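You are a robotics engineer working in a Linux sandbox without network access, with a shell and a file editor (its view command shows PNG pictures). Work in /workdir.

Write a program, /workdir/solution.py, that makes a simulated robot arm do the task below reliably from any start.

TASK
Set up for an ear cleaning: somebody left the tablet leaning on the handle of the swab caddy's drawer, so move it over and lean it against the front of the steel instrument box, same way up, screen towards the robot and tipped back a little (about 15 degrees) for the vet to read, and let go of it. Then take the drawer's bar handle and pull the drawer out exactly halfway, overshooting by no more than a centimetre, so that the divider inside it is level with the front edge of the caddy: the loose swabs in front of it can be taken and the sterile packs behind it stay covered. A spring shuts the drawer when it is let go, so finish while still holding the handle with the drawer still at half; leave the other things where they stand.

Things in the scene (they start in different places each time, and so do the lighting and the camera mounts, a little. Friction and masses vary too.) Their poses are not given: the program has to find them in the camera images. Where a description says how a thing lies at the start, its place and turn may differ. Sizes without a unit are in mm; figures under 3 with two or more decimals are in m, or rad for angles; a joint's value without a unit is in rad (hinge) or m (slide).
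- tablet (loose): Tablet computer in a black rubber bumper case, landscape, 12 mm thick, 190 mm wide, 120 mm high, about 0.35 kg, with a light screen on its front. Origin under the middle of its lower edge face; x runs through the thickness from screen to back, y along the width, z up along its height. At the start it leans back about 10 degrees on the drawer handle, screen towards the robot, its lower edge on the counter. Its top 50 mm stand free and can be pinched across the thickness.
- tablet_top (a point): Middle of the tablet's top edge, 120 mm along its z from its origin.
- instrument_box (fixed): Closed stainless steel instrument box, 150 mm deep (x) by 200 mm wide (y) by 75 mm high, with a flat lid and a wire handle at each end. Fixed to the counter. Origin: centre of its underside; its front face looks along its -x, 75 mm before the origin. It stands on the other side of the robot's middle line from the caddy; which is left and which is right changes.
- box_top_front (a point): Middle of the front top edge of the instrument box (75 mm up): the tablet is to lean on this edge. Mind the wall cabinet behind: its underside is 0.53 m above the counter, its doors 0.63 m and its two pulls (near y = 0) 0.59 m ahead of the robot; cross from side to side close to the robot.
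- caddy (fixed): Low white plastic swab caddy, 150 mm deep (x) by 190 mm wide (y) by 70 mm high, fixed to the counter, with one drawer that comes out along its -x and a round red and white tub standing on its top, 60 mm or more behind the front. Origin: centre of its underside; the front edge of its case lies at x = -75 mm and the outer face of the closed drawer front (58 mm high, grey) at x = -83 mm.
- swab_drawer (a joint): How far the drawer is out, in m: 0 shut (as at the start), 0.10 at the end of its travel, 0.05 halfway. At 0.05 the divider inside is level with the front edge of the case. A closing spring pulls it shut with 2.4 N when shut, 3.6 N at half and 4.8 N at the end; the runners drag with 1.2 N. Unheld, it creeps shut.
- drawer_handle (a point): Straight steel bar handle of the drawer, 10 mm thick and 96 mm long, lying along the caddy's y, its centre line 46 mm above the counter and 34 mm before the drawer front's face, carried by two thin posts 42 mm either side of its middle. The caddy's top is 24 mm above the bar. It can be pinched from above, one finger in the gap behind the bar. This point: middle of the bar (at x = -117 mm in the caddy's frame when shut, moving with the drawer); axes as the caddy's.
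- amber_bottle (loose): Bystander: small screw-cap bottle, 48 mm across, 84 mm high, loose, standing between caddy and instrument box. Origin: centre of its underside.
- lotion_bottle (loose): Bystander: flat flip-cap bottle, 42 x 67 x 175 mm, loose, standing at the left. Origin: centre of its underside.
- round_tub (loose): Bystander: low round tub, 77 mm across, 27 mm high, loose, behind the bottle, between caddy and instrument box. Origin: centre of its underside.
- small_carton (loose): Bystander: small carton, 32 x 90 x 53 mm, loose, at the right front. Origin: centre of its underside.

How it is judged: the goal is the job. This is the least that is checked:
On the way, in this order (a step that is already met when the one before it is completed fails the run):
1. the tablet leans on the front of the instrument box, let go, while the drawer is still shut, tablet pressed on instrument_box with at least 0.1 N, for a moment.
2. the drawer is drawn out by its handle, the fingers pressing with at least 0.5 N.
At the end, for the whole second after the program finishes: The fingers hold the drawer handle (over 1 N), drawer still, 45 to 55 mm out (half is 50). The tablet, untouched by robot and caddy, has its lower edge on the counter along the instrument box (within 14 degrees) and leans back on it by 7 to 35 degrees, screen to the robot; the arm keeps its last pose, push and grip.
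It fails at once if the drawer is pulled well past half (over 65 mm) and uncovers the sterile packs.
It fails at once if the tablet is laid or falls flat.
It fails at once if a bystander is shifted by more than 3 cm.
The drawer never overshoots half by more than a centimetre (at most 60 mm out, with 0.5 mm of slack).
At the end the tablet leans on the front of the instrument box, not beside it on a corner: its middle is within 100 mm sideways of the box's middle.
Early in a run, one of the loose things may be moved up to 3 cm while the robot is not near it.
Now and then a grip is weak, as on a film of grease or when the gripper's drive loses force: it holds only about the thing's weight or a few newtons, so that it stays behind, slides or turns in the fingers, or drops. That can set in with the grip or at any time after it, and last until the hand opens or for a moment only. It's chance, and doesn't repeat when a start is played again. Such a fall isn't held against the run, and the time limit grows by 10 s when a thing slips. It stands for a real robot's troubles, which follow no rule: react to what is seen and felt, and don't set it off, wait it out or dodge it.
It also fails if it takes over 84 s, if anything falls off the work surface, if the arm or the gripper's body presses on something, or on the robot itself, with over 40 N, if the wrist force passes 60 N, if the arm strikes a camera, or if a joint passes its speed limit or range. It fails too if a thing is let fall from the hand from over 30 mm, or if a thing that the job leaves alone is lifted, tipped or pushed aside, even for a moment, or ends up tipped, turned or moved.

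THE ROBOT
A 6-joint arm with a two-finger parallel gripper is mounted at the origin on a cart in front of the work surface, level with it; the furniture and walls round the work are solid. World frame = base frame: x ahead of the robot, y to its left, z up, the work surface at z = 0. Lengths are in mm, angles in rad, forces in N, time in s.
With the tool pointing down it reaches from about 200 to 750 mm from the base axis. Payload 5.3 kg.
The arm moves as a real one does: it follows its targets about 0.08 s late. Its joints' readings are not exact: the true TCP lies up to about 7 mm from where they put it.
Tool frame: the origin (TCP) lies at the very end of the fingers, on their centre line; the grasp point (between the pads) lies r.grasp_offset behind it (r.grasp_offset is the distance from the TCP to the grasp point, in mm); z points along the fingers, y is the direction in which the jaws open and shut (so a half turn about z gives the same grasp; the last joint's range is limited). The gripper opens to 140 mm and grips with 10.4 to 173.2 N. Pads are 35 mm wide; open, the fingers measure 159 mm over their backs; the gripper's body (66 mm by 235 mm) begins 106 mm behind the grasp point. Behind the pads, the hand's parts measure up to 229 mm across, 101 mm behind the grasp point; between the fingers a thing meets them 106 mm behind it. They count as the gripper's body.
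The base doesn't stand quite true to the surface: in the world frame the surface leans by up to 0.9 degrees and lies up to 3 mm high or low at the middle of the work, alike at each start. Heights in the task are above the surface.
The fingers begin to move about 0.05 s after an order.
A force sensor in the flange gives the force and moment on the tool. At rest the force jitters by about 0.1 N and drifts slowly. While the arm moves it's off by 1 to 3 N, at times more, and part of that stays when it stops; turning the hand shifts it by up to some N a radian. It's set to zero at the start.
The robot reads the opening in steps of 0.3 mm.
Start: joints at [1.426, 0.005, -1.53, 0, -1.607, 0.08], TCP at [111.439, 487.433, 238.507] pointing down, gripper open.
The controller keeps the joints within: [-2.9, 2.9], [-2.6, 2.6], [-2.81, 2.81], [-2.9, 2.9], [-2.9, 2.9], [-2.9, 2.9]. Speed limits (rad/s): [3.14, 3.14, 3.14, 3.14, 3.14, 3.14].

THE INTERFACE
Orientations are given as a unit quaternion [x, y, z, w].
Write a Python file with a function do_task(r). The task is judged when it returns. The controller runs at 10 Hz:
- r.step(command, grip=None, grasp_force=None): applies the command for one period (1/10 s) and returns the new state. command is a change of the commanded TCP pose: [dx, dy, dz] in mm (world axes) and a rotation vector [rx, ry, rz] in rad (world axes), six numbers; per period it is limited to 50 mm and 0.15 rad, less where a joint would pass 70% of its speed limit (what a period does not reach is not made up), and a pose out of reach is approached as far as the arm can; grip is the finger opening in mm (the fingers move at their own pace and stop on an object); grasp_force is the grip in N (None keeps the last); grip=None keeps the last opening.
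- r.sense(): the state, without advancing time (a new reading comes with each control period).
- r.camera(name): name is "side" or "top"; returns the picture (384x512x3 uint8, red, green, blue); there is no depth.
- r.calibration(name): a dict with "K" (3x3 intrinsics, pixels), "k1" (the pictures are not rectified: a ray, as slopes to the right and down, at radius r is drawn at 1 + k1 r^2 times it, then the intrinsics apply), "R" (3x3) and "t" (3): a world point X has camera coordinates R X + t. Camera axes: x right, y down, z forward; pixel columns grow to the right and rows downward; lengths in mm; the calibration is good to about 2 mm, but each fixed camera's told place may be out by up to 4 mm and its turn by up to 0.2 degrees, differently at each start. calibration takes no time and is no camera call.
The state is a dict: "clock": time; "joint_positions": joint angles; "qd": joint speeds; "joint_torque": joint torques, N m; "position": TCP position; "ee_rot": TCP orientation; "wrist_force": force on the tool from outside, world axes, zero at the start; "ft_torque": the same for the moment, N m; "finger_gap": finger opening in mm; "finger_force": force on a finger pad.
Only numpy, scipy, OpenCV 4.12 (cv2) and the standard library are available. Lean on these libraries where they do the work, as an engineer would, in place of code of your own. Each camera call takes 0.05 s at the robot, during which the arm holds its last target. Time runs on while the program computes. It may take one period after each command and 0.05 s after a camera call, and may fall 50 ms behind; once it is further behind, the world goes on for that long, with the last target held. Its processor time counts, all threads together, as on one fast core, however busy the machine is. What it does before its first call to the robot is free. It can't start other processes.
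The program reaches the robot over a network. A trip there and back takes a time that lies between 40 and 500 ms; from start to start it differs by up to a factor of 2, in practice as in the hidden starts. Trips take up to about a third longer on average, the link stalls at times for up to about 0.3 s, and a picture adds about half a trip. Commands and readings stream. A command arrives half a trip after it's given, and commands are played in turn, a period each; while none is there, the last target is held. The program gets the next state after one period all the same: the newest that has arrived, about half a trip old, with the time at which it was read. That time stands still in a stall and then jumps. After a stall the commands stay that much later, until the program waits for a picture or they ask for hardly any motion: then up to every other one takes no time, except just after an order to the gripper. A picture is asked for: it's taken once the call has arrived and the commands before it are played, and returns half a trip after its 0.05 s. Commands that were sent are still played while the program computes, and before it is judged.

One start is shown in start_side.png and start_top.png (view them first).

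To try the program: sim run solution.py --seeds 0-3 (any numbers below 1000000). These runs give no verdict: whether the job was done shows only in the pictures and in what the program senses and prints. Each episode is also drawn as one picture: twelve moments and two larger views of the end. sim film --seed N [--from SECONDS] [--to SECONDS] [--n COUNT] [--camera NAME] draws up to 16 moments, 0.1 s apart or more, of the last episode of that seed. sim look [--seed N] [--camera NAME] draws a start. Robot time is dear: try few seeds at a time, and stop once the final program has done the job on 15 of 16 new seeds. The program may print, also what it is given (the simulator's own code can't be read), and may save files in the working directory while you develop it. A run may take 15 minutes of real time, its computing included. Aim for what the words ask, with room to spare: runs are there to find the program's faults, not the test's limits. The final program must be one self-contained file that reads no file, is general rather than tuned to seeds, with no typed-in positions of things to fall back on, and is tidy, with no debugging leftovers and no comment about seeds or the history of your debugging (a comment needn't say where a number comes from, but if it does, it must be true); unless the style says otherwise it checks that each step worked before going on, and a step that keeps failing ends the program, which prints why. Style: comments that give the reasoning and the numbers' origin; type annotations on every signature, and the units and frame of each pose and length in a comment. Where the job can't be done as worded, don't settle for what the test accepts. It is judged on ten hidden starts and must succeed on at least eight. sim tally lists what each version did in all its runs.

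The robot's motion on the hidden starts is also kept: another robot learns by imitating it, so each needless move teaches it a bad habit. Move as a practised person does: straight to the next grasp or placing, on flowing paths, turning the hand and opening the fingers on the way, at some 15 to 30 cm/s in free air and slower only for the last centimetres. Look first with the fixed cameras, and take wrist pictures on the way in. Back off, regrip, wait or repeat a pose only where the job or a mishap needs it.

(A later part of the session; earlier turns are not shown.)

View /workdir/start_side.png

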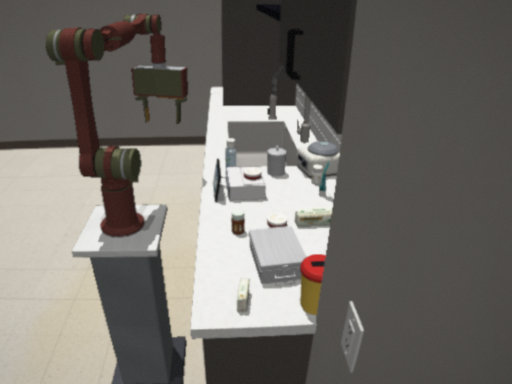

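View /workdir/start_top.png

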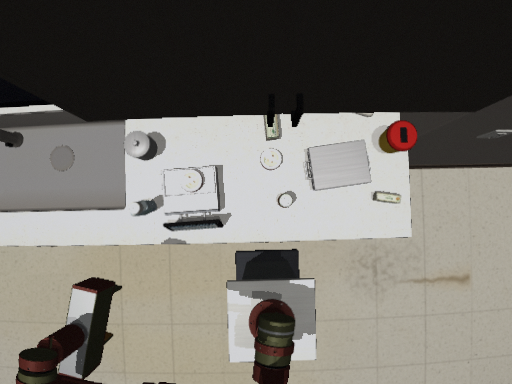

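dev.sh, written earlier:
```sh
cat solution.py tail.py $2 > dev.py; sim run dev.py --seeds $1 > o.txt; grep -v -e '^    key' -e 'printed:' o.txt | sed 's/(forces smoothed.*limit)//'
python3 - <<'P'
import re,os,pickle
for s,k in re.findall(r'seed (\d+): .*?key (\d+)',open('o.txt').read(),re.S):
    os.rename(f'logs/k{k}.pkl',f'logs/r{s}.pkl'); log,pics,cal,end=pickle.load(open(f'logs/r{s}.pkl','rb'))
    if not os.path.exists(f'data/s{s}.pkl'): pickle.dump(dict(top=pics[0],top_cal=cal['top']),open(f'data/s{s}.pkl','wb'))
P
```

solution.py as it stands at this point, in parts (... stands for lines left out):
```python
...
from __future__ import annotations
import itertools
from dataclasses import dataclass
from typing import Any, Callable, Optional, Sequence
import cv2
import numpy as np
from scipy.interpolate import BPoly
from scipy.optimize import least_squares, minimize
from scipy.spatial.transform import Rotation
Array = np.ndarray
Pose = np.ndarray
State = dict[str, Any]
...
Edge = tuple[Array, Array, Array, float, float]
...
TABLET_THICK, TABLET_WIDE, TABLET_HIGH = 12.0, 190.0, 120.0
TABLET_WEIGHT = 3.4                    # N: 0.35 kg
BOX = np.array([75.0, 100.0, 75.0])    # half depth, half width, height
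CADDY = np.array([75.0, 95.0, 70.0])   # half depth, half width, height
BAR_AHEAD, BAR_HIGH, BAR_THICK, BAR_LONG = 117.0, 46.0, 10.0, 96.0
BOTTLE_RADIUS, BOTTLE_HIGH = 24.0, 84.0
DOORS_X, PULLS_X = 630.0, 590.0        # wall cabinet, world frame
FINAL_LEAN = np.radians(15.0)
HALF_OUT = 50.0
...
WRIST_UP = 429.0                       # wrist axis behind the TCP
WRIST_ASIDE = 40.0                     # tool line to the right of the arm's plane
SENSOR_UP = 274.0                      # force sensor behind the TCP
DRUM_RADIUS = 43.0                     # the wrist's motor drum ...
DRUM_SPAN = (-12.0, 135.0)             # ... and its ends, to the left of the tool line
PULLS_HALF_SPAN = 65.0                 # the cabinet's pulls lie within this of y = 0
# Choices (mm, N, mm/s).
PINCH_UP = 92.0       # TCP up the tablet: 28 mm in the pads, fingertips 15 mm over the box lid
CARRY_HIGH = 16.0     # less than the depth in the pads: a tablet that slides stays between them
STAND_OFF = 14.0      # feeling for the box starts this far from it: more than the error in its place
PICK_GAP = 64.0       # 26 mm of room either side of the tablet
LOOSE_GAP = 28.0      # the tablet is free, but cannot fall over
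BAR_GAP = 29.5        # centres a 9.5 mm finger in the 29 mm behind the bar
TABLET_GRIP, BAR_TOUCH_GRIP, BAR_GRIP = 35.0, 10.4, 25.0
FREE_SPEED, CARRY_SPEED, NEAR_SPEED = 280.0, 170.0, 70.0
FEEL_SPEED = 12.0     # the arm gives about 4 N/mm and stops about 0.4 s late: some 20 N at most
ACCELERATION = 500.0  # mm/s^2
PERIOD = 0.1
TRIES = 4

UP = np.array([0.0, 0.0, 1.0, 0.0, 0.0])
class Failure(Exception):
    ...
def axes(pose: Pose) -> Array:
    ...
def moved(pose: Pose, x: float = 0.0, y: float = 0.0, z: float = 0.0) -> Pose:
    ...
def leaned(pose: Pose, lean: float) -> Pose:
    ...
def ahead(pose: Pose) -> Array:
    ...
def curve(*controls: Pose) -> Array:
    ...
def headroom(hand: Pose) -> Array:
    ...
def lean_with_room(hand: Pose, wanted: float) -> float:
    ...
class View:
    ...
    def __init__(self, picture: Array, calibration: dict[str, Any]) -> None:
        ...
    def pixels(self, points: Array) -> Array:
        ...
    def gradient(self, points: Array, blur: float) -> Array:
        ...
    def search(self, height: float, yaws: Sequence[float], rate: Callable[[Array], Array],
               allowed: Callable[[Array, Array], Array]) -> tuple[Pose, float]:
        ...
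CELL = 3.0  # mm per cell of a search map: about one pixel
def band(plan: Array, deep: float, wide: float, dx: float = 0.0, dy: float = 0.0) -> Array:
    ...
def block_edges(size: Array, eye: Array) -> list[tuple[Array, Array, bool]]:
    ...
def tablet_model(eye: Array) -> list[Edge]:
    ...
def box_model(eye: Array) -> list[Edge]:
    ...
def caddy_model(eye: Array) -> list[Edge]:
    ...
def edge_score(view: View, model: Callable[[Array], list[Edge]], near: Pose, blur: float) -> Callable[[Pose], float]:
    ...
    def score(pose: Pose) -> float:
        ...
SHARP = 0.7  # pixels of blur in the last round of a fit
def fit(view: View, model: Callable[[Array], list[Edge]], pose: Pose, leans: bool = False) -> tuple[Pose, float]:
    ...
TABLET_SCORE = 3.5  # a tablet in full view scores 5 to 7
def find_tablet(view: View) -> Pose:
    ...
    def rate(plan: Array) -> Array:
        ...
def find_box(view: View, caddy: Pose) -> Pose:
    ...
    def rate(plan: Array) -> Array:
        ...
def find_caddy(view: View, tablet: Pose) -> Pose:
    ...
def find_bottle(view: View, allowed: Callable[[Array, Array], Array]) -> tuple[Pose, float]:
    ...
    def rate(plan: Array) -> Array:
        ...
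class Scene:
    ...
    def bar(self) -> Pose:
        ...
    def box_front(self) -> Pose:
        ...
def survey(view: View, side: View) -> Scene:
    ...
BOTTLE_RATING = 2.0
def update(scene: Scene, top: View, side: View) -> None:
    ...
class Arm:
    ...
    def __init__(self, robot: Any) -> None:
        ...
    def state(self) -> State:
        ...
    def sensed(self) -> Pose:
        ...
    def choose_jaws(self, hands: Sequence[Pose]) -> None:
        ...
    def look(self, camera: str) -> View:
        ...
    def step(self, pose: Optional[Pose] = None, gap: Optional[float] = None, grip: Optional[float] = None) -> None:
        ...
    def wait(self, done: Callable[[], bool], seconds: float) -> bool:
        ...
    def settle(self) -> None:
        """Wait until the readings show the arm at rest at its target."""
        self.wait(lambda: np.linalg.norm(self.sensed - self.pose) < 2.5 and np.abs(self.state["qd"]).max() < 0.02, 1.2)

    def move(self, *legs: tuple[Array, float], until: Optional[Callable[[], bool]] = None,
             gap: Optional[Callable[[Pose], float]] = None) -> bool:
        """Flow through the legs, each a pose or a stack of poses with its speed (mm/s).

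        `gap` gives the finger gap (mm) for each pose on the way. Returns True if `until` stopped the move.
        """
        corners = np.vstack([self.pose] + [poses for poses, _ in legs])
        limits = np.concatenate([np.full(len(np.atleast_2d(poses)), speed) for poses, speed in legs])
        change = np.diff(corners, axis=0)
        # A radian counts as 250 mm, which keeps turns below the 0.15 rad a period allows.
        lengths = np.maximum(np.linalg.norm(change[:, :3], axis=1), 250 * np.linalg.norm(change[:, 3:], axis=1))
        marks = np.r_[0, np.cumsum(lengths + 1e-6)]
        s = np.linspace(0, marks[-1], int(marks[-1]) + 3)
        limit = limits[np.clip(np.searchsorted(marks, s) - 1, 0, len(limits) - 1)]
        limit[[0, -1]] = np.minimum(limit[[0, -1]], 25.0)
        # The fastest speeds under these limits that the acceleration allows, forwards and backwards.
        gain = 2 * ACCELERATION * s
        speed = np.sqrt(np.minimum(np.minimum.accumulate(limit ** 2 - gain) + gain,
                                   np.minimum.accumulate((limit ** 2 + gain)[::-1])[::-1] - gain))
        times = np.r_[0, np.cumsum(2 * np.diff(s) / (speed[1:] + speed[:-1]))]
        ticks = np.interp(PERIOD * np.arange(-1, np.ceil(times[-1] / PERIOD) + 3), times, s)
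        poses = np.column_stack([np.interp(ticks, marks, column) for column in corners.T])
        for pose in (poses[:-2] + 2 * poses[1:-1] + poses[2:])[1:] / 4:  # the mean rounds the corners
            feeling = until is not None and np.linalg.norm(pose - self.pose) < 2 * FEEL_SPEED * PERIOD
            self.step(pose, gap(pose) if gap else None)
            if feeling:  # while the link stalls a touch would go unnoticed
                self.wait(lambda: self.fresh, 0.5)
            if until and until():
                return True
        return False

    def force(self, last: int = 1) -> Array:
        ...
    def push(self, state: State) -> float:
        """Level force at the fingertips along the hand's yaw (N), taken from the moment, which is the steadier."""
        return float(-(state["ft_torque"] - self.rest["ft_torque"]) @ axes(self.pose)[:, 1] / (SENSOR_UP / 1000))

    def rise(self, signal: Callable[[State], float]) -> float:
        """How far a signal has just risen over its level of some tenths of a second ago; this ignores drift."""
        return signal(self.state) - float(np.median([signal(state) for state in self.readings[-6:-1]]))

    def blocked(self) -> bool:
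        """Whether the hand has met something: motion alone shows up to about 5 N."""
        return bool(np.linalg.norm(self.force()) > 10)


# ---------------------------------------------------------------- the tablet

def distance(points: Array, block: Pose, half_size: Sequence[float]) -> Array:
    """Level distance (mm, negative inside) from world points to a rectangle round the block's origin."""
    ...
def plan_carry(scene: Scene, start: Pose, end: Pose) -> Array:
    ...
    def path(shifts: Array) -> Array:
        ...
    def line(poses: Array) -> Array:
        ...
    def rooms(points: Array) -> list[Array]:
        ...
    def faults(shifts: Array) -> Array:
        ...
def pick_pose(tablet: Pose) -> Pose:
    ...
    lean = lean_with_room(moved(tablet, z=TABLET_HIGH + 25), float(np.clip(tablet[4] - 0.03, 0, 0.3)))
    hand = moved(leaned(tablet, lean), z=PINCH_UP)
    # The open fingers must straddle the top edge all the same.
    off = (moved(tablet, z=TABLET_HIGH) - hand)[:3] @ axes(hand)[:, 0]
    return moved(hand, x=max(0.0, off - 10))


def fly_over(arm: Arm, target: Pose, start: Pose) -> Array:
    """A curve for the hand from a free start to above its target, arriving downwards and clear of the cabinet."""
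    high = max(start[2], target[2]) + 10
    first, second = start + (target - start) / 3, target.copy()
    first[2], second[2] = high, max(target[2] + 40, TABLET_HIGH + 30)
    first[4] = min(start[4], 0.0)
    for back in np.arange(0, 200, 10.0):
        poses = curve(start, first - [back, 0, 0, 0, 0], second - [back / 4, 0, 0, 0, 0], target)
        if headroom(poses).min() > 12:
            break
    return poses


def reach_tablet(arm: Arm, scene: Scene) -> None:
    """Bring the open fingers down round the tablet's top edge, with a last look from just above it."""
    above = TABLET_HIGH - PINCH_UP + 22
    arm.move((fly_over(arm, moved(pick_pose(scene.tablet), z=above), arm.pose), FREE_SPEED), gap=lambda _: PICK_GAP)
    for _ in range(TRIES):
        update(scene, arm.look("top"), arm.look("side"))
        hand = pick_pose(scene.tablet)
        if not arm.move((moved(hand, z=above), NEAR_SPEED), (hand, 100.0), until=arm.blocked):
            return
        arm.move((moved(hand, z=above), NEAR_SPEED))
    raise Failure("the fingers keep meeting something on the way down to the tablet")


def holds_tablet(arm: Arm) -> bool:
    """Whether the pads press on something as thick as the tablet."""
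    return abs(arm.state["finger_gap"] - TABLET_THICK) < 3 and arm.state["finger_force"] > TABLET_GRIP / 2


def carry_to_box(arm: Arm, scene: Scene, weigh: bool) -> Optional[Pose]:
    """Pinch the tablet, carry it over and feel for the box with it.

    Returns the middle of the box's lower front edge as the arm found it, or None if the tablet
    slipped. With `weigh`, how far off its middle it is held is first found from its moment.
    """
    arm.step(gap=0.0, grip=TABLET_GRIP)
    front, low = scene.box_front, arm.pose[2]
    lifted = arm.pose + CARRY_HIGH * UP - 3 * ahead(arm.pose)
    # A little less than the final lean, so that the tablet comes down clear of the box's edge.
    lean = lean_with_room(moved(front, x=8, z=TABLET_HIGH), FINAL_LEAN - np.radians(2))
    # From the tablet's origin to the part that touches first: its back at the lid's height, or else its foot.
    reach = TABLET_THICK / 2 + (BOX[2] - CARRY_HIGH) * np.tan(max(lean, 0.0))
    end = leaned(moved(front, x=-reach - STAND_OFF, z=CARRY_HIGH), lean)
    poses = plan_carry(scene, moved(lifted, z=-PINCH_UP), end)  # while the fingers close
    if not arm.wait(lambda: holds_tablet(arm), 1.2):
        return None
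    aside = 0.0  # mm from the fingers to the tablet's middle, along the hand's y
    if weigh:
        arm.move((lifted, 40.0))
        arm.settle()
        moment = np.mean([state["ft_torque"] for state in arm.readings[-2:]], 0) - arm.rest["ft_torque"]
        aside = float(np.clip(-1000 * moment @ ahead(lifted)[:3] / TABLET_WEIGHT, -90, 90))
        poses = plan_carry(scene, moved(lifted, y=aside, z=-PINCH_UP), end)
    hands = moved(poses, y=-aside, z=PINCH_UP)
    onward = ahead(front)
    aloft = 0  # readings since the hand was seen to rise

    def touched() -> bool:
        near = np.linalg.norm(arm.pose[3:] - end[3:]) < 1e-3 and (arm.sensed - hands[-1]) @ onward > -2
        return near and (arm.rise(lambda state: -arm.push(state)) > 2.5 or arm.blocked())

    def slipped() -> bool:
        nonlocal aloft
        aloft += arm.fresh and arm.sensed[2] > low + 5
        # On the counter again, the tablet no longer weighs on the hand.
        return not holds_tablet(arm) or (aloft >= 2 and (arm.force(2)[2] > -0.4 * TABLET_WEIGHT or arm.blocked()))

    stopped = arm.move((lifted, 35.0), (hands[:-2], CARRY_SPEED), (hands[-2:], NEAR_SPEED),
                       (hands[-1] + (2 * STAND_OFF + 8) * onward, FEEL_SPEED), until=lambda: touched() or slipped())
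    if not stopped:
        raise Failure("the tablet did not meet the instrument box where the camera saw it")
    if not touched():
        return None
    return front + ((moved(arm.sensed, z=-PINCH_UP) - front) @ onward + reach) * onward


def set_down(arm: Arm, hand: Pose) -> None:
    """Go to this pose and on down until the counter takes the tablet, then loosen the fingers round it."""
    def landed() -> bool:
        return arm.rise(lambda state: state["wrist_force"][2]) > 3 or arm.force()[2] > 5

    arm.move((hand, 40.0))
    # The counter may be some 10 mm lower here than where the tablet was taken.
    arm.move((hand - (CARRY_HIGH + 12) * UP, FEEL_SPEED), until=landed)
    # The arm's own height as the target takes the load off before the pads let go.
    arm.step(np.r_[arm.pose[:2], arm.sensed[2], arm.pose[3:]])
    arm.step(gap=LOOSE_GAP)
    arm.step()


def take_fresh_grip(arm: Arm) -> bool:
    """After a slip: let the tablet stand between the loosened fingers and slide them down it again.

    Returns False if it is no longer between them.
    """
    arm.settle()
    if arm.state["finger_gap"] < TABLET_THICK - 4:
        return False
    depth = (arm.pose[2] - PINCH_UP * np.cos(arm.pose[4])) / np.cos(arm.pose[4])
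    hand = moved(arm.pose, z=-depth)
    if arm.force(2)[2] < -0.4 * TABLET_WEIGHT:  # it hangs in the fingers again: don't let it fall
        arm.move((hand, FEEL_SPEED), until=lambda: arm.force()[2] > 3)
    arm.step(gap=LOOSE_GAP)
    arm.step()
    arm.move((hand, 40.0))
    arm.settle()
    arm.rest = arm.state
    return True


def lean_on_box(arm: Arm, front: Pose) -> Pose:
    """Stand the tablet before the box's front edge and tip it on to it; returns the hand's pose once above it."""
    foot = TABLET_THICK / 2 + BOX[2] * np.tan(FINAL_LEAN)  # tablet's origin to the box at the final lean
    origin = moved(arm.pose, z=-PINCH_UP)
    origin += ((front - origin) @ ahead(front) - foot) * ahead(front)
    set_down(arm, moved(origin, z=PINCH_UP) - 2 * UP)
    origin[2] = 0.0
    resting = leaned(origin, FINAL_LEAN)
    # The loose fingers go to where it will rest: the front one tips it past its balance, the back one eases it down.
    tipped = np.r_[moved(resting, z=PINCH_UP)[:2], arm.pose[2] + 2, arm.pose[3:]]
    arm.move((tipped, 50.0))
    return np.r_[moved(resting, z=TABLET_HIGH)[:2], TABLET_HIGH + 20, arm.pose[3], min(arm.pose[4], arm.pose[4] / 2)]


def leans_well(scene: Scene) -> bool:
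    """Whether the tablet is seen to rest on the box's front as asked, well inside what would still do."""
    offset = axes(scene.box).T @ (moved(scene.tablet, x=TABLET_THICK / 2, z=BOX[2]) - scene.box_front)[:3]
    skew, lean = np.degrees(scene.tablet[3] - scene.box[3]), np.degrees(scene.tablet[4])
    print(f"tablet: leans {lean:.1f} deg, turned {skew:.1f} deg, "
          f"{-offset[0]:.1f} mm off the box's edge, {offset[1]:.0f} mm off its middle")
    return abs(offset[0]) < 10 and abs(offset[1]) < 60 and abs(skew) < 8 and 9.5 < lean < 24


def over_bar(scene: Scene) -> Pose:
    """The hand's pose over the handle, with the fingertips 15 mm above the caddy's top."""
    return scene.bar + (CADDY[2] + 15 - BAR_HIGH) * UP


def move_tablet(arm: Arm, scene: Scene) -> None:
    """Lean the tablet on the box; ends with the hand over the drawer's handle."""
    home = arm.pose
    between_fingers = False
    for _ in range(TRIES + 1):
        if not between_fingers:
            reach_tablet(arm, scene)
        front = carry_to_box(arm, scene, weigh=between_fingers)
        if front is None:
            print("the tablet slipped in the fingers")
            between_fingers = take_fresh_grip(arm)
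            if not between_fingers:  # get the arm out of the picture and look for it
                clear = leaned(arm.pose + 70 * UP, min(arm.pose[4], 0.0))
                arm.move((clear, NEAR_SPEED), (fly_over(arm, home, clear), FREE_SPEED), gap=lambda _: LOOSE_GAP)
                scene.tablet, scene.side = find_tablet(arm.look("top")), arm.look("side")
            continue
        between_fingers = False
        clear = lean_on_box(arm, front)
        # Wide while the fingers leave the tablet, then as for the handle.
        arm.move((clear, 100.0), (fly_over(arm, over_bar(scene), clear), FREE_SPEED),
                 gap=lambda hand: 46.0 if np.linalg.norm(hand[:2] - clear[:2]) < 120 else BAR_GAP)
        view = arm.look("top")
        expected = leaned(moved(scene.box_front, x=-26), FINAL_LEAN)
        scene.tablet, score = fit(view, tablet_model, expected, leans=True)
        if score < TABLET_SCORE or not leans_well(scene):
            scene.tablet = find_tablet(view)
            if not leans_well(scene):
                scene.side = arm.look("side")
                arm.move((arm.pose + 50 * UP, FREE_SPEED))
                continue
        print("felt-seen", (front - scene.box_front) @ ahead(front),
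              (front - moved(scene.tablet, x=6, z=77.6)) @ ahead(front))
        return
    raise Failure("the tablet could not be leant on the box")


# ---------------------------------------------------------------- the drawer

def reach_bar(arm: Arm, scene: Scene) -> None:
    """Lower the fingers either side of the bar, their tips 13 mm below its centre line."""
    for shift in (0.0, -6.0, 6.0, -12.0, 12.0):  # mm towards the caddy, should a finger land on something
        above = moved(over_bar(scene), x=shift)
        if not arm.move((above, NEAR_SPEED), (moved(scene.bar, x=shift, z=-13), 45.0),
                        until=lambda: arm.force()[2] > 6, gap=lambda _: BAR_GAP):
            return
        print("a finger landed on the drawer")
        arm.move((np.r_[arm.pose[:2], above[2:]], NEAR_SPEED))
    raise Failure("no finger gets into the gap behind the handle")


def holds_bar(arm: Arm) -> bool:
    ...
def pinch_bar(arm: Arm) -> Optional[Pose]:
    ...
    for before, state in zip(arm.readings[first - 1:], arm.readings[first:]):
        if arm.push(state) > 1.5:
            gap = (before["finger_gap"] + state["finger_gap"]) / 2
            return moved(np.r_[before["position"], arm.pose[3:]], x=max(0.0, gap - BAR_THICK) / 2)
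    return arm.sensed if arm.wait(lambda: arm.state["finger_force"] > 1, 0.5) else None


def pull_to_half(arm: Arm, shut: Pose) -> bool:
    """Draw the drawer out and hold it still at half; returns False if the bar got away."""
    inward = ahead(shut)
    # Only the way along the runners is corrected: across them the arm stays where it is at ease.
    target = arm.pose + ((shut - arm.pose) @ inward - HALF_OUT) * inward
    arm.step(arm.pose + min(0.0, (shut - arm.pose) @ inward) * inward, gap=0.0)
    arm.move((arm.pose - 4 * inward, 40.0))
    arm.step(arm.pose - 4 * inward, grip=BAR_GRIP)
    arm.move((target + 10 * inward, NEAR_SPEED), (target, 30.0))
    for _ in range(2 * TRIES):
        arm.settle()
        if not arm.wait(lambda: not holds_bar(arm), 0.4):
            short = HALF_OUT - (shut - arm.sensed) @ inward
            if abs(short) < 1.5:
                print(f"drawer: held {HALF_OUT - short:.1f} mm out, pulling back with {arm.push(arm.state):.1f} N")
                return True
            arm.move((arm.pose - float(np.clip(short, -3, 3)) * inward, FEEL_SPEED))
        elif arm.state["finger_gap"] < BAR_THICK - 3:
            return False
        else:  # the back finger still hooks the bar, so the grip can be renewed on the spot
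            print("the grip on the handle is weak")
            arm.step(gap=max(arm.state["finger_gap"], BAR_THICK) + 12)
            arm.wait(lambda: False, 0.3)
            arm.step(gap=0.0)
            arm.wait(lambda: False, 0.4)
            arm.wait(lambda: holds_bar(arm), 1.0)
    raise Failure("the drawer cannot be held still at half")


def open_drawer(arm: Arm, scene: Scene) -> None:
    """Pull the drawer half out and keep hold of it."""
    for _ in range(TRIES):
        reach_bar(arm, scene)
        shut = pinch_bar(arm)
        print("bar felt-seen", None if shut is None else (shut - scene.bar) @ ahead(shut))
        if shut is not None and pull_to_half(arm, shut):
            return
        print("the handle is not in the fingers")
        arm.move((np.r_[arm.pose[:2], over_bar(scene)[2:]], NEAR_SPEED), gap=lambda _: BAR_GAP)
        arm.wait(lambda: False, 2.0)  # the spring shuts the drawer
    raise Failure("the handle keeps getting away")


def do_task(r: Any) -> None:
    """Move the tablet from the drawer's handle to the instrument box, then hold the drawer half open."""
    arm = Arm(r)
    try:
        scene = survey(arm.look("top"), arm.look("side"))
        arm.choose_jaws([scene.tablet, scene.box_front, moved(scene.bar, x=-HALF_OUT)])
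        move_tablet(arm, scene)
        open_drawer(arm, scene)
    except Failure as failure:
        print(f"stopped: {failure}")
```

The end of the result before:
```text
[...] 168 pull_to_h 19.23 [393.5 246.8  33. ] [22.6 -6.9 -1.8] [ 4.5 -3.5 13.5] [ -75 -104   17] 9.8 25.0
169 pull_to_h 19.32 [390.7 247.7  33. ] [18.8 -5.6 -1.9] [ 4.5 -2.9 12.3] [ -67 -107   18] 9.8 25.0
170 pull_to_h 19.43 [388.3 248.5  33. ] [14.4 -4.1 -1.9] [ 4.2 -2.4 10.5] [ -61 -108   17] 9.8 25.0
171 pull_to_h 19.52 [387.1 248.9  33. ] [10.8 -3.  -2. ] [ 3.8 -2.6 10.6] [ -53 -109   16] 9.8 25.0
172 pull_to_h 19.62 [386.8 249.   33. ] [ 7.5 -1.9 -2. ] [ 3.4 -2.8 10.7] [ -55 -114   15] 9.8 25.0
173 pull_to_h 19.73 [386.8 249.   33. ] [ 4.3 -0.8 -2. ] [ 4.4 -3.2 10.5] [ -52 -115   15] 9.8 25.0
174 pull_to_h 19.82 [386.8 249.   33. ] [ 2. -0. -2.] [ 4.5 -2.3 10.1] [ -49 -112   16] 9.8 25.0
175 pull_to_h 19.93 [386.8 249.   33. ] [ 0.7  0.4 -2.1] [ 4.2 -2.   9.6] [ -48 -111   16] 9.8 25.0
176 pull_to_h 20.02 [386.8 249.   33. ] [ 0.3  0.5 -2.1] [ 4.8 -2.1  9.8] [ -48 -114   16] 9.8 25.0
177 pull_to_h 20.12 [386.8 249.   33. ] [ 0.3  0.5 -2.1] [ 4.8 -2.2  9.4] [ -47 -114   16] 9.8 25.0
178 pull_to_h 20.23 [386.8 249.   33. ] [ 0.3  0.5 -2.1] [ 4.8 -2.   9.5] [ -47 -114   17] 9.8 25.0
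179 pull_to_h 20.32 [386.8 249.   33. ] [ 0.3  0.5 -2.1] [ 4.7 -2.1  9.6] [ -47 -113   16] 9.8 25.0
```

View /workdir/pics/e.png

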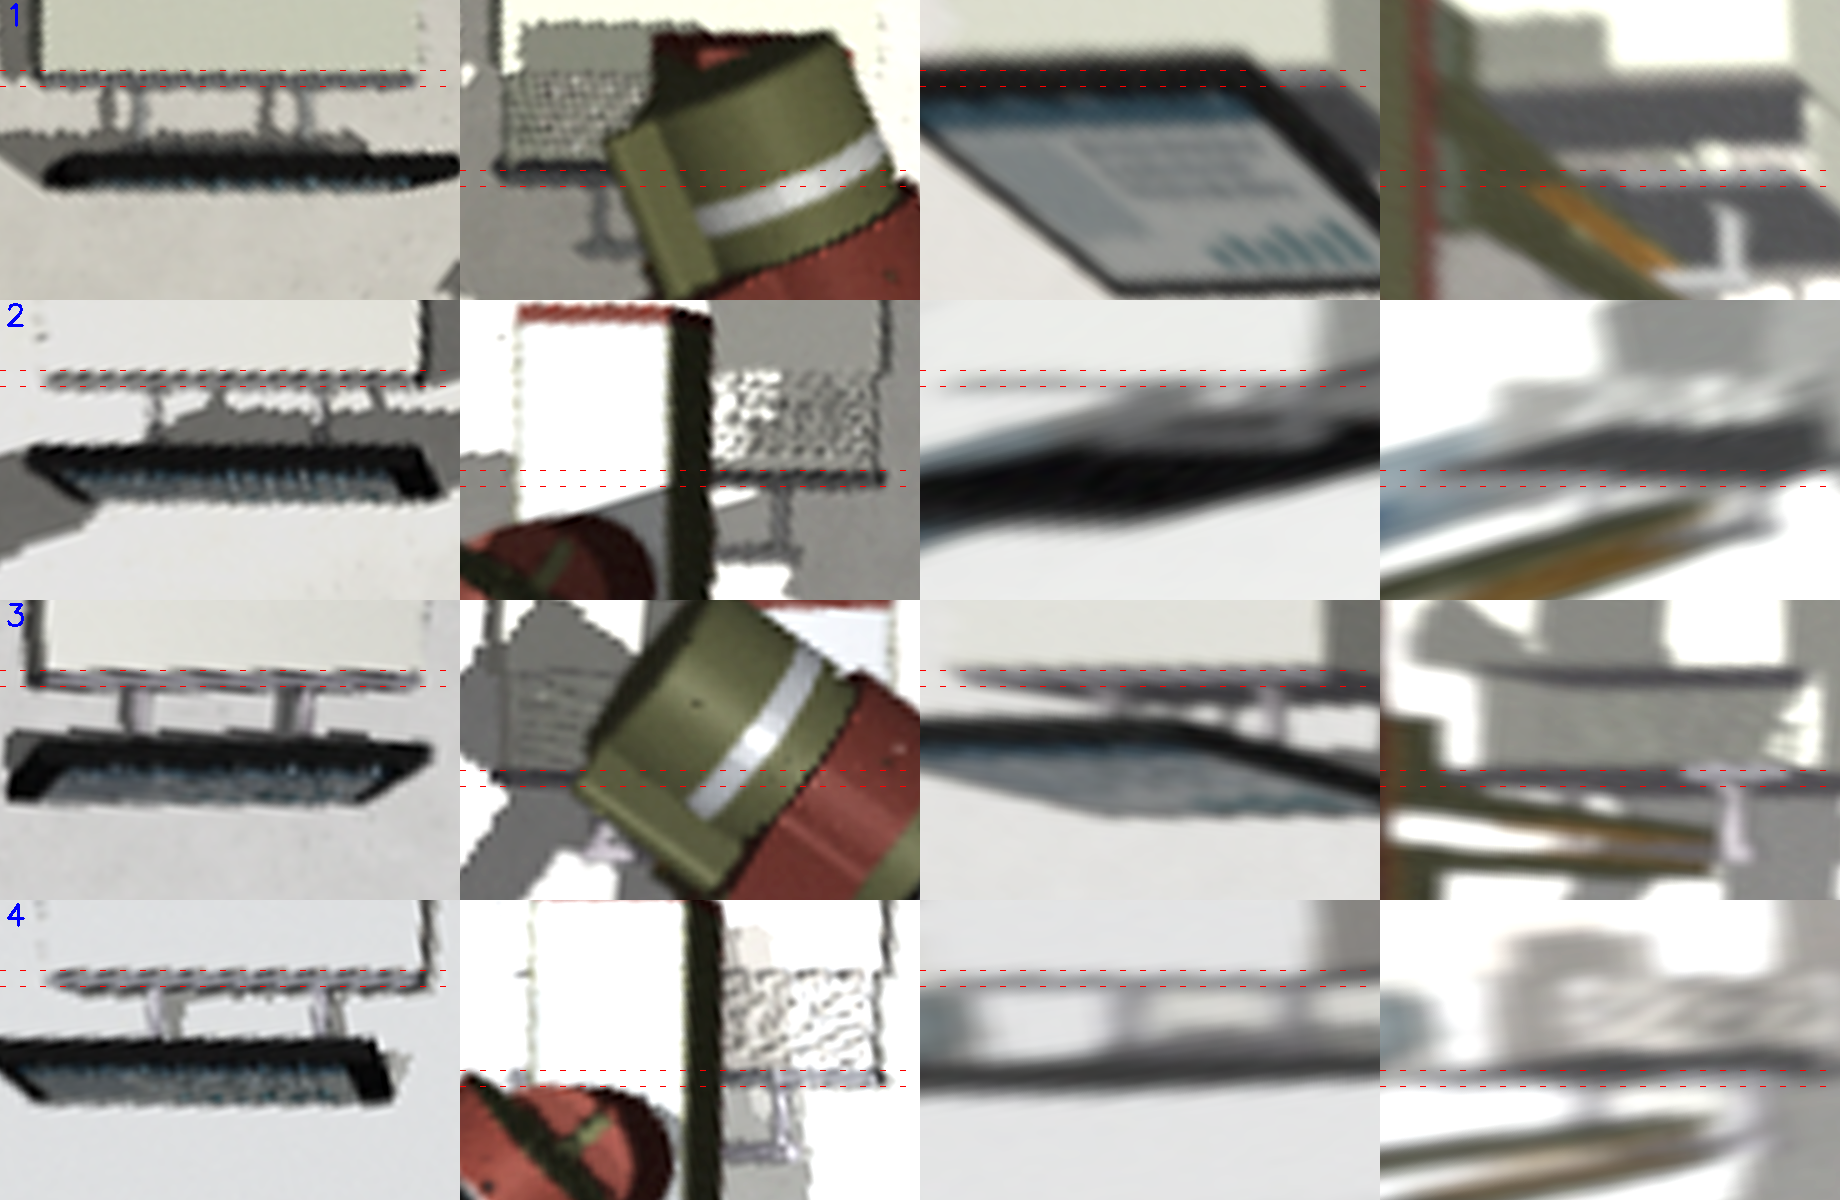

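```bash
cd /workdir; python3 - <<'E'
s=open('solution.py').read()
def rep(a,b):
    global s
    assert s.count(a)==1,a
    s=s.replace(a,b)
a=s.index('def holds_tablet'); b=s.index('def leans_well')
s=s[:a]+'''def holds_tablet(arm: Arm) -> bool:
    """Whether the pads press on something as thick as the tablet."""
    return abs(arm.state["finger_gap"] - TABLET_THICK) < 4 and arm.state["finger_force"] > TABLET_GRIP / 2


def at_height(hand: Pose, height: float) -> Pose:
    """The hand's pose, moved along its fingers, that has a pinched tablet's lower edge this high (mm)."""
    return moved(hand, z=(height - hand[2]) / np.cos(hand[4]) + PINCH_UP)


def carry_to_box(arm: Arm, scene: Scene, aside: float) -> Optional[Pose]:
    """Pinch the tablet, carry it over and feel for the box with it.

    Its middle lies `aside` mm from the fingers, along the hand's y. Returns the middle of
    the box's lower front edge as the arm found it, or None if the tablet slipped.
    """
    arm.step(gap=0.0, grip=TABLET_GRIP)
    lifted = at_height(arm.pose, CARRY_HIGH) - 5 * ahead(arm.pose)
    front, onward = scene.box_front, ahead(scene.box)
    # A little less than the final lean, so that the tablet comes down clear of the box's edge.
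    lean = lean_with_room(moved(front, x=8, y=-aside, z=TABLET_HIGH), FINAL_LEAN - np.radians(2))
    # From the tablet's origin to the part that touches first: its back at the lid's height, or else its foot.
    reach = TABLET_THICK / 2 + (BOX[2] - CARRY_HIGH) * np.tan(max(lean, 0.0))
    end = leaned(moved(front, x=-reach - STAND_OFF, z=CARRY_HIGH), lean)
    hands = moved(plan_carry(scene, moved(lifted, y=aside, z=-PINCH_UP), end), y=-aside, z=PINCH_UP)
    if not arm.wait(lambda: holds_tablet(arm), 1.2):
        return None
    aloft = 0  # readings since the hand was seen to have risen

    def touched() -> bool:
        near = np.linalg.norm(arm.pose[3:] - end[3:]) < 1e-3 and (arm.sensed - hands[-1]) @ onward > -2
        return near and (arm.rise(lambda state: -arm.push(state)) > 2.0 or arm.blocked())

    def slipped() -> bool:
        nonlocal aloft
        aloft += arm.fresh and arm.sensed[2] > lifted[2] - CARRY_HIGH + 5
        # On the counter again, the tablet no longer weighs on the hand. Turning the hand
        # shifts the sensor's level force by several N, so a knock is told by its suddenness.
        weightless = arm.force(2)[2] > -0.4 * TABLET_WEIGHT
        knocked = arm.rise(lambda state: abs(arm.push(state))) > 6 or np.linalg.norm(arm.force()) > 20
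        return not holds_tablet(arm) or (aloft >= 2 and (weightless or knocked))

    stopped = arm.move((lifted, 35.0), (hands[:-2], CARRY_SPEED), (hands[-2:], NEAR_SPEED),
                       (hands[-1] + (2 * STAND_OFF + 8) * onward, FEEL_SPEED), until=lambda: touched() or slipped())
    if not stopped:
        raise Failure("the tablet did not meet the instrument box where the camera saw it")
    if not touched():
        return None
    return front + ((moved(arm.sensed, z=-PINCH_UP) - front) @ onward + reach) * onward


def set_down(arm: Arm, lowest: Pose) -> None:
    """Lower the hand towards this pose until the counter takes the tablet, then loosen the fingers round it."""
    def landed() -> bool:
        return arm.rise(lambda state: state["wrist_force"][2]) > 2.5 or arm.force()[2] > 10

    # With a light grip the pads slide before the tablet is pressed hard on the counter.
    nearly = arm.pose + (lowest - arm.pose) * min(1.0, 5 / max(arm.pose[2] - lowest[2], 1.0))
    arm.move((nearly, 2 * FEEL_SPEED), (lowest, 0.75 * FEEL_SPEED), until=landed, grip=LIGHT_GRIP)
    # The arm's own height as the target takes the load off before the pads let go.
    arm.step(np.r_[arm.pose[:2], max(arm.pose[2], arm.sensed[2]), arm.pose[3:]])
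    arm.step(gap=LOOSE_GAP)
    arm.step()


def grip_afresh(arm: Arm) -> Optional[float]:
    """After a slip, stand the tablet between the loosened fingers, take it again and lift it.

    Returns how far its middle lies from the fingers (mm along the hand's y), which its
    moment tells, or None if it is no longer between them.
    """
    aside = 0.0
    for _ in range(TRIES):
        arm.settle()
        if arm.state["finger_gap"] < TABLET_THICK - 4:
            return None
        down = at_height(arm.pose, 0.0)
        if arm.force(2)[2] < -0.4 * TABLET_WEIGHT:  # it hangs in the fingers: don't let it fall
            set_down(arm, down)
        else:
            arm.step(gap=LOOSE_GAP)
        arm.move((moved(down, y=aside), NEAR_SPEED), until=lambda: arm.force()[2] > 20)
        arm.settle()
        arm.rest = arm.state
        arm.step(gap=0.0, grip=TABLET_GRIP)
        aside = 0.0
        if arm.wait(lambda: holds_tablet(arm), 1.2):
            arm.move((at_height(arm.pose, CARRY_HIGH), 35.0))
            arm.settle()
            moment = (arm.state["ft_torque"] - arm.rest["ft_torque"]) @ ahead(arm.pose)[:3]
            aside = float(np.clip(-1000 * moment / TABLET_WEIGHT, -85, 85))
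            if abs(aside) < 40 and arm.force(2)[2] < -0.4 * TABLET_WEIGHT:
                return aside
    raise Failure("the tablet keeps slipping")


def lean_on_box(arm: Arm, front: Pose, onward: Pose) -> None:
    """Stand the tablet before the box's front edge, tip it on to that and fly on to the hand pose `onward`."""
    foot = TABLET_THICK / 2 + BOX[2] * np.tan(FINAL_LEAN) + 1  # tablet's origin to the box at the final lean
    origin = moved(arm.pose, z=-PINCH_UP)
    origin += ((front - origin) @ ahead(front) - foot) * ahead(front)
    arm.move((moved(origin, z=PINCH_UP) - 2 * UP, 50.0))
    set_down(arm, arm.pose - (CARRY_HIGH + 12) * UP)  # the counter may be lower here than at the caddy
    resting = np.r_[origin[:2], 0.0, origin[3], FINAL_LEAN]
    # The loose fingers go to where it will rest: the front one tips it past its balance, the back one eases it down.
    tipped = np.r_[moved(resting, z=PINCH_UP)[:2], arm.pose[2] + 2, arm.pose[3:]]
    clear = np.r_[moved(resting, z=TABLET_HIGH)[:2], TABLET_HIGH + 20, arm.pose[3], min(arm.pose[4], arm.pose[4] / 2)]

    def gap(hand: Pose) -> float:
        if np.linalg.norm(hand[:2] - clear[:2]) > 120:
            return BAR_GAP
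        return LOOSE_GAP if hand[2] <= tipped[2] + 2 else 46.0  # wide as the fingers leave the tablet

    arm.move((tipped, 50.0), (tipped + 3 * UP, 30.0), (clear, 100.0), (fly_over(clear, onward), FREE_SPEED), gap=gap)


'''+s[b:]
a=s.index('def over_bar'); b=s.index('# ---------------------------------------------------------------- the drawer')
s=s[:a]+'''def over_bar(scene: Scene) -> Pose:
    """The hand's pose over the handle, the fingertips 15 mm above the caddy's top.

    It is 3 mm to the robot's side: closing there tends to draw the drawer, not to press it on its stop.
    """
    return moved(scene.bar, x=-3, z=CADDY[2] + 15 - BAR_HIGH)


def move_tablet(arm: Arm, scene: Scene) -> None:
    """Lean the tablet on the box; ends with the hand over the drawer's handle."""
    home = arm.pose
    aside: Optional[float] = None  # mm from the fingers to the tablet's middle; None while the hand is empty
    for _ in range(TRIES + 1):
        if aside is None:
            reach_tablet(arm, scene)
        front = carry_to_box(arm, scene, aside or 0.0)
        if front is None:
            print("the tablet slipped or caught on something: taking it again")
            aside = grip_afresh(arm)
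            if aside is None:  # get the arm out of the picture and look for it
                clear = leaned(at_height(arm.pose, 70.0), min(arm.pose[4], 0.0))
                arm.move((clear, NEAR_SPEED), (fly_over(clear, home), FREE_SPEED), gap=lambda _: LOOSE_GAP)
                scene.tablet, scene.side = find_tablet(arm.look("top")), arm.look("side")
            continue
        lean_on_box(arm, front, over_bar(scene))
        aside = None
        view = arm.look("top")
        scene.tablet, score = fit(view, tablet_model, leaned(moved(scene.box_front, x=-28), FINAL_LEAN), leans=True)
        if score < TABLET_SCORE:
            scene.tablet = find_tablet(view)
        if leans_well(scene):
            print("felt-seen", (front - scene.box_front) @ ahead(front),
                  (front - moved(scene.tablet, x=6, z=77.6)) @ ahead(front))
            return
        print("the tablet does not lean as it should: taking it again")
        scene.side = arm.look("side")
        arm.move((arm.pose + 60 * UP, FREE_SPEED))
    raise Failure("the tablet could not be leant on the box")


'''+s[b:]
rep('def fly_over(arm: Arm, target: Pose, start: Pose)','def fly_over(start: Pose, target: Pose)')
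rep('fly_over(arm, moved(pick_pose(scene.tablet), z=above), arm.pose)','fly_over(arm.pose, moved(pick_pose(scene.tablet), z=above))')
rep('''gap: Optional[Callable[[Pose], float]] = None) -> bool:''','''gap: Optional[Callable[[Pose], float]] = None, grip: Optional[float] = None) -> bool:''')
rep('self.step(pose, gap(pose) if gap else None)','self.step(pose, gap(pose) if gap else None, grip)')
rep('`gap` gives the finger gap (mm) for each pose on the way. Returns True if `until` stopped the move.','`gap` gives the finger gap (mm) for each pose on the way, `grip` is in N.\n        Returns True if `until` stopped the move.')
rep('TABLET_GRIP, BAR_TOUCH_GRIP, BAR_GRIP = 35.0, 10.4, 25.0','TABLET_GRIP, LIGHT_GRIP, BAR_TOUCH_GRIP, BAR_GRIP = 35.0, 15.0, 10.4, 25.0')
rep('''    def blocked(self) -> bool:
        """Whether the hand has met something: motion alone shows up to about 5 N."""
        return bool(np.linalg.norm(self.force()) > 10)
''','''    def blocked(self) -> bool:
        """Whether the hand, moving without turning, has met something: motion alone shows a few N."""
        return bool(np.linalg.norm(self.force()) > 10)
''')
rep('> 2.0 or arm.blocked())','> 2.0 or arm.force() @ onward[:3] < -15)')
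rep('(moved(scene.bar, x=shift, z=-13), 45.0)','(np.r_[above[:2], BAR_HIGH - 13, above[3:]], 45.0)')
a=s.index('def pull_to_half'); b=s.index('def do_task')
s=s[:a]+'''def pull_to_half(arm: Arm, shut: Pose) -> bool:
    """Draw the drawer out and hold it still at half; returns False if the grip on the bar gives way."""
    inward = ahead(shut)
    # Only the way along the runners is corrected: across them the arm stays where it is at ease.
    target = arm.pose + ((shut - arm.pose) @ inward - HALF_OUT) * inward
    # The grip is made firm only once the drawer is off its stop.
    arm.step(arm.pose + (min(0.0, (shut - arm.pose) @ inward) - 2) * inward, gap=0.0)
    arm.step(arm.pose - 4 * inward)
    arm.move((target + 10 * inward, NEAR_SPEED), (target, 30.0), grip=BAR_GRIP)
    for _ in range(TRIES):
        arm.settle()
        if arm.wait(lambda: not holds_bar(arm), 0.3):
            return False
        short = HALF_OUT - (shut - arm.sensed) @ inward
        if abs(short) < 1.5:
            print(f"drawer: held {HALF_OUT - short:.1f} mm out against {arm.push(arm.state):.1f} N")
            return True
        arm.move((arm.pose - float(np.clip(short, -3, 3)) * inward, FEEL_SPEED))
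    raise Failure("the drawer cannot be held still at half")


def open_drawer(arm: Arm, scene: Scene) -> None:
    """Pull the drawer half out and keep hold of it."""
    astride = False  # whether the fingers are either side of the bar
    for _ in range(TRIES):
        if not astride:
            reach_bar(arm, scene)
        shut = pinch_bar(arm)
        print("bar felt-seen", None if shut is None else (shut - scene.bar) @ ahead(shut))
        if shut is not None and pull_to_half(arm, shut):
            return
        astride = shut is not None and arm.state["finger_gap"] > BAR_THICK - 3
        if astride:  # the back finger still hooks the bar: ease the drawer shut and let go
            print("the grip on the handle is weak: taking it again")
            arm.move((moved(shut, x=-3), NEAR_SPEED), grip=BAR_TOUCH_GRIP)
            arm.step(gap=BAR_GAP)
            arm.wait(lambda: abs(arm.state["finger_gap"] - BAR_GAP) < 1, 1.0)
        else:
            print("the handle is not in the fingers: taking it again")
            arm.move((np.r_[arm.pose[:2], over_bar(scene)[2:]], NEAR_SPEED), gap=lambda _: BAR_GAP)
            arm.wait(lambda: False, 2.0)  # the spring shuts the drawer
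        arm.settle()
        arm.rest = arm.state
    raise Failure("the handle keeps getting away")


'''+s[b:]
open('solution.py','w').write(s)
E
cat > fakeA.py <<'E'
# emulate a weak grip: the jaws back off just enough to lose the thing, until the program opens them
def make(events):
    st=dict(on=False,cnt={})
    def fake(p,tag,g):
        c=st['cnt'][tag]=st['cnt'].get(tag,0)+1
        if st['on'] and g is not None and g>20: st['on']=False
        for t,n,gap in events:
            if t==tag and c==n: st['on']=gap; print('FAKE',t,n)
        p.spoof=st['on']==12.5
        return st['on'] or g
    return fake
_step=Proxy.step
class Spoof:
    def __init__(s,r): s.r=r; s.p=None
    def __getattr__(s,k): return getattr(s.r,k)
    def step(s,*a):
        st=s.r.step(*a)
        if s.p.spoof and 11<st['finger_gap']<14: st=dict(st,finger_force=35.)
        return st
_init=Proxy.__init__
def init(s,r):
    w=Spoof(r); _init(s,w); w.p=s; s.spoof=False
Proxy.__init__=init
E
(cat fakeA.py; echo "FAKE=make([('carry_to_box',22,12.5),('pull_to_half',8,15)])") > f1.py
(cat fakeA.py; echo "FAKE=make([('carry_to_box',5,12.5),('set_down',3,12.5)])") > f2.py
bash dev.sh 5 f1.py; bash dev.sh 6 f2.py; sim look --seed 100 --camera top; python3 -c "
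import cv2,glob;print([(f,cv2.imread(f).shape) for f in glob.glob('pics/look*')])"
```

```text
seed 5: ran (39.63 s, 0.22 s of it while the program computed)
  peaks : {'wrist_N': 28.3, 'joint_speed': 0.34}
    stayed 0.868010284835295 [-0.0115962  -1.91738437]
    FAKE carry_to_box 22
    the tablet slipped or caught on something: taking it again
    tablet: leans 16.2 deg, turned -0.4 deg, 4.3 mm off the box's edge, -5 mm off its middle
    felt-seen -1.9152567017771973 1.6276588904605753
    bar felt-seen -4.295081546682837
    FAKE pull_to_half 8
    the grip on the handle is weak: taking it again
    bar felt-seen -4.722046414871631
    drawer: held 49.8 mm out against 4.7 N
seed 5 drawn, picture: /workdir/pics/film_20_5.png
1 run
seed 6: ran (28.6 s, 0.13 s of it while the program computed)
  peaks : {'wrist_N': 21.36, 'joint_speed': 0.28}
    stayed 0.9509739711313612 [ 5.61576516 -3.45350046]
    FAKE carry_to_box 5
    the tablet slipped or caught on something: taking it again
    FAKE set_down 3
    tablet: leans 14.5 deg, turned 0.2 deg, 4.3 mm off the box's edge, -3 mm off its middle
    felt-seen -7.020583429214146 -3.3482596212184323
    bar felt-seen -1.303091179660722
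    drawer: held 50.0 mm out against 4.8 N
seed 6 drawn, picture: /workdir/pics/film_21_6.png
1 run
picture: /workdir/pics/look_2.png
[('pics/look_1.png', (384, 512, 3)), ('pics/look_2.png', (384, 512, 3))]
```

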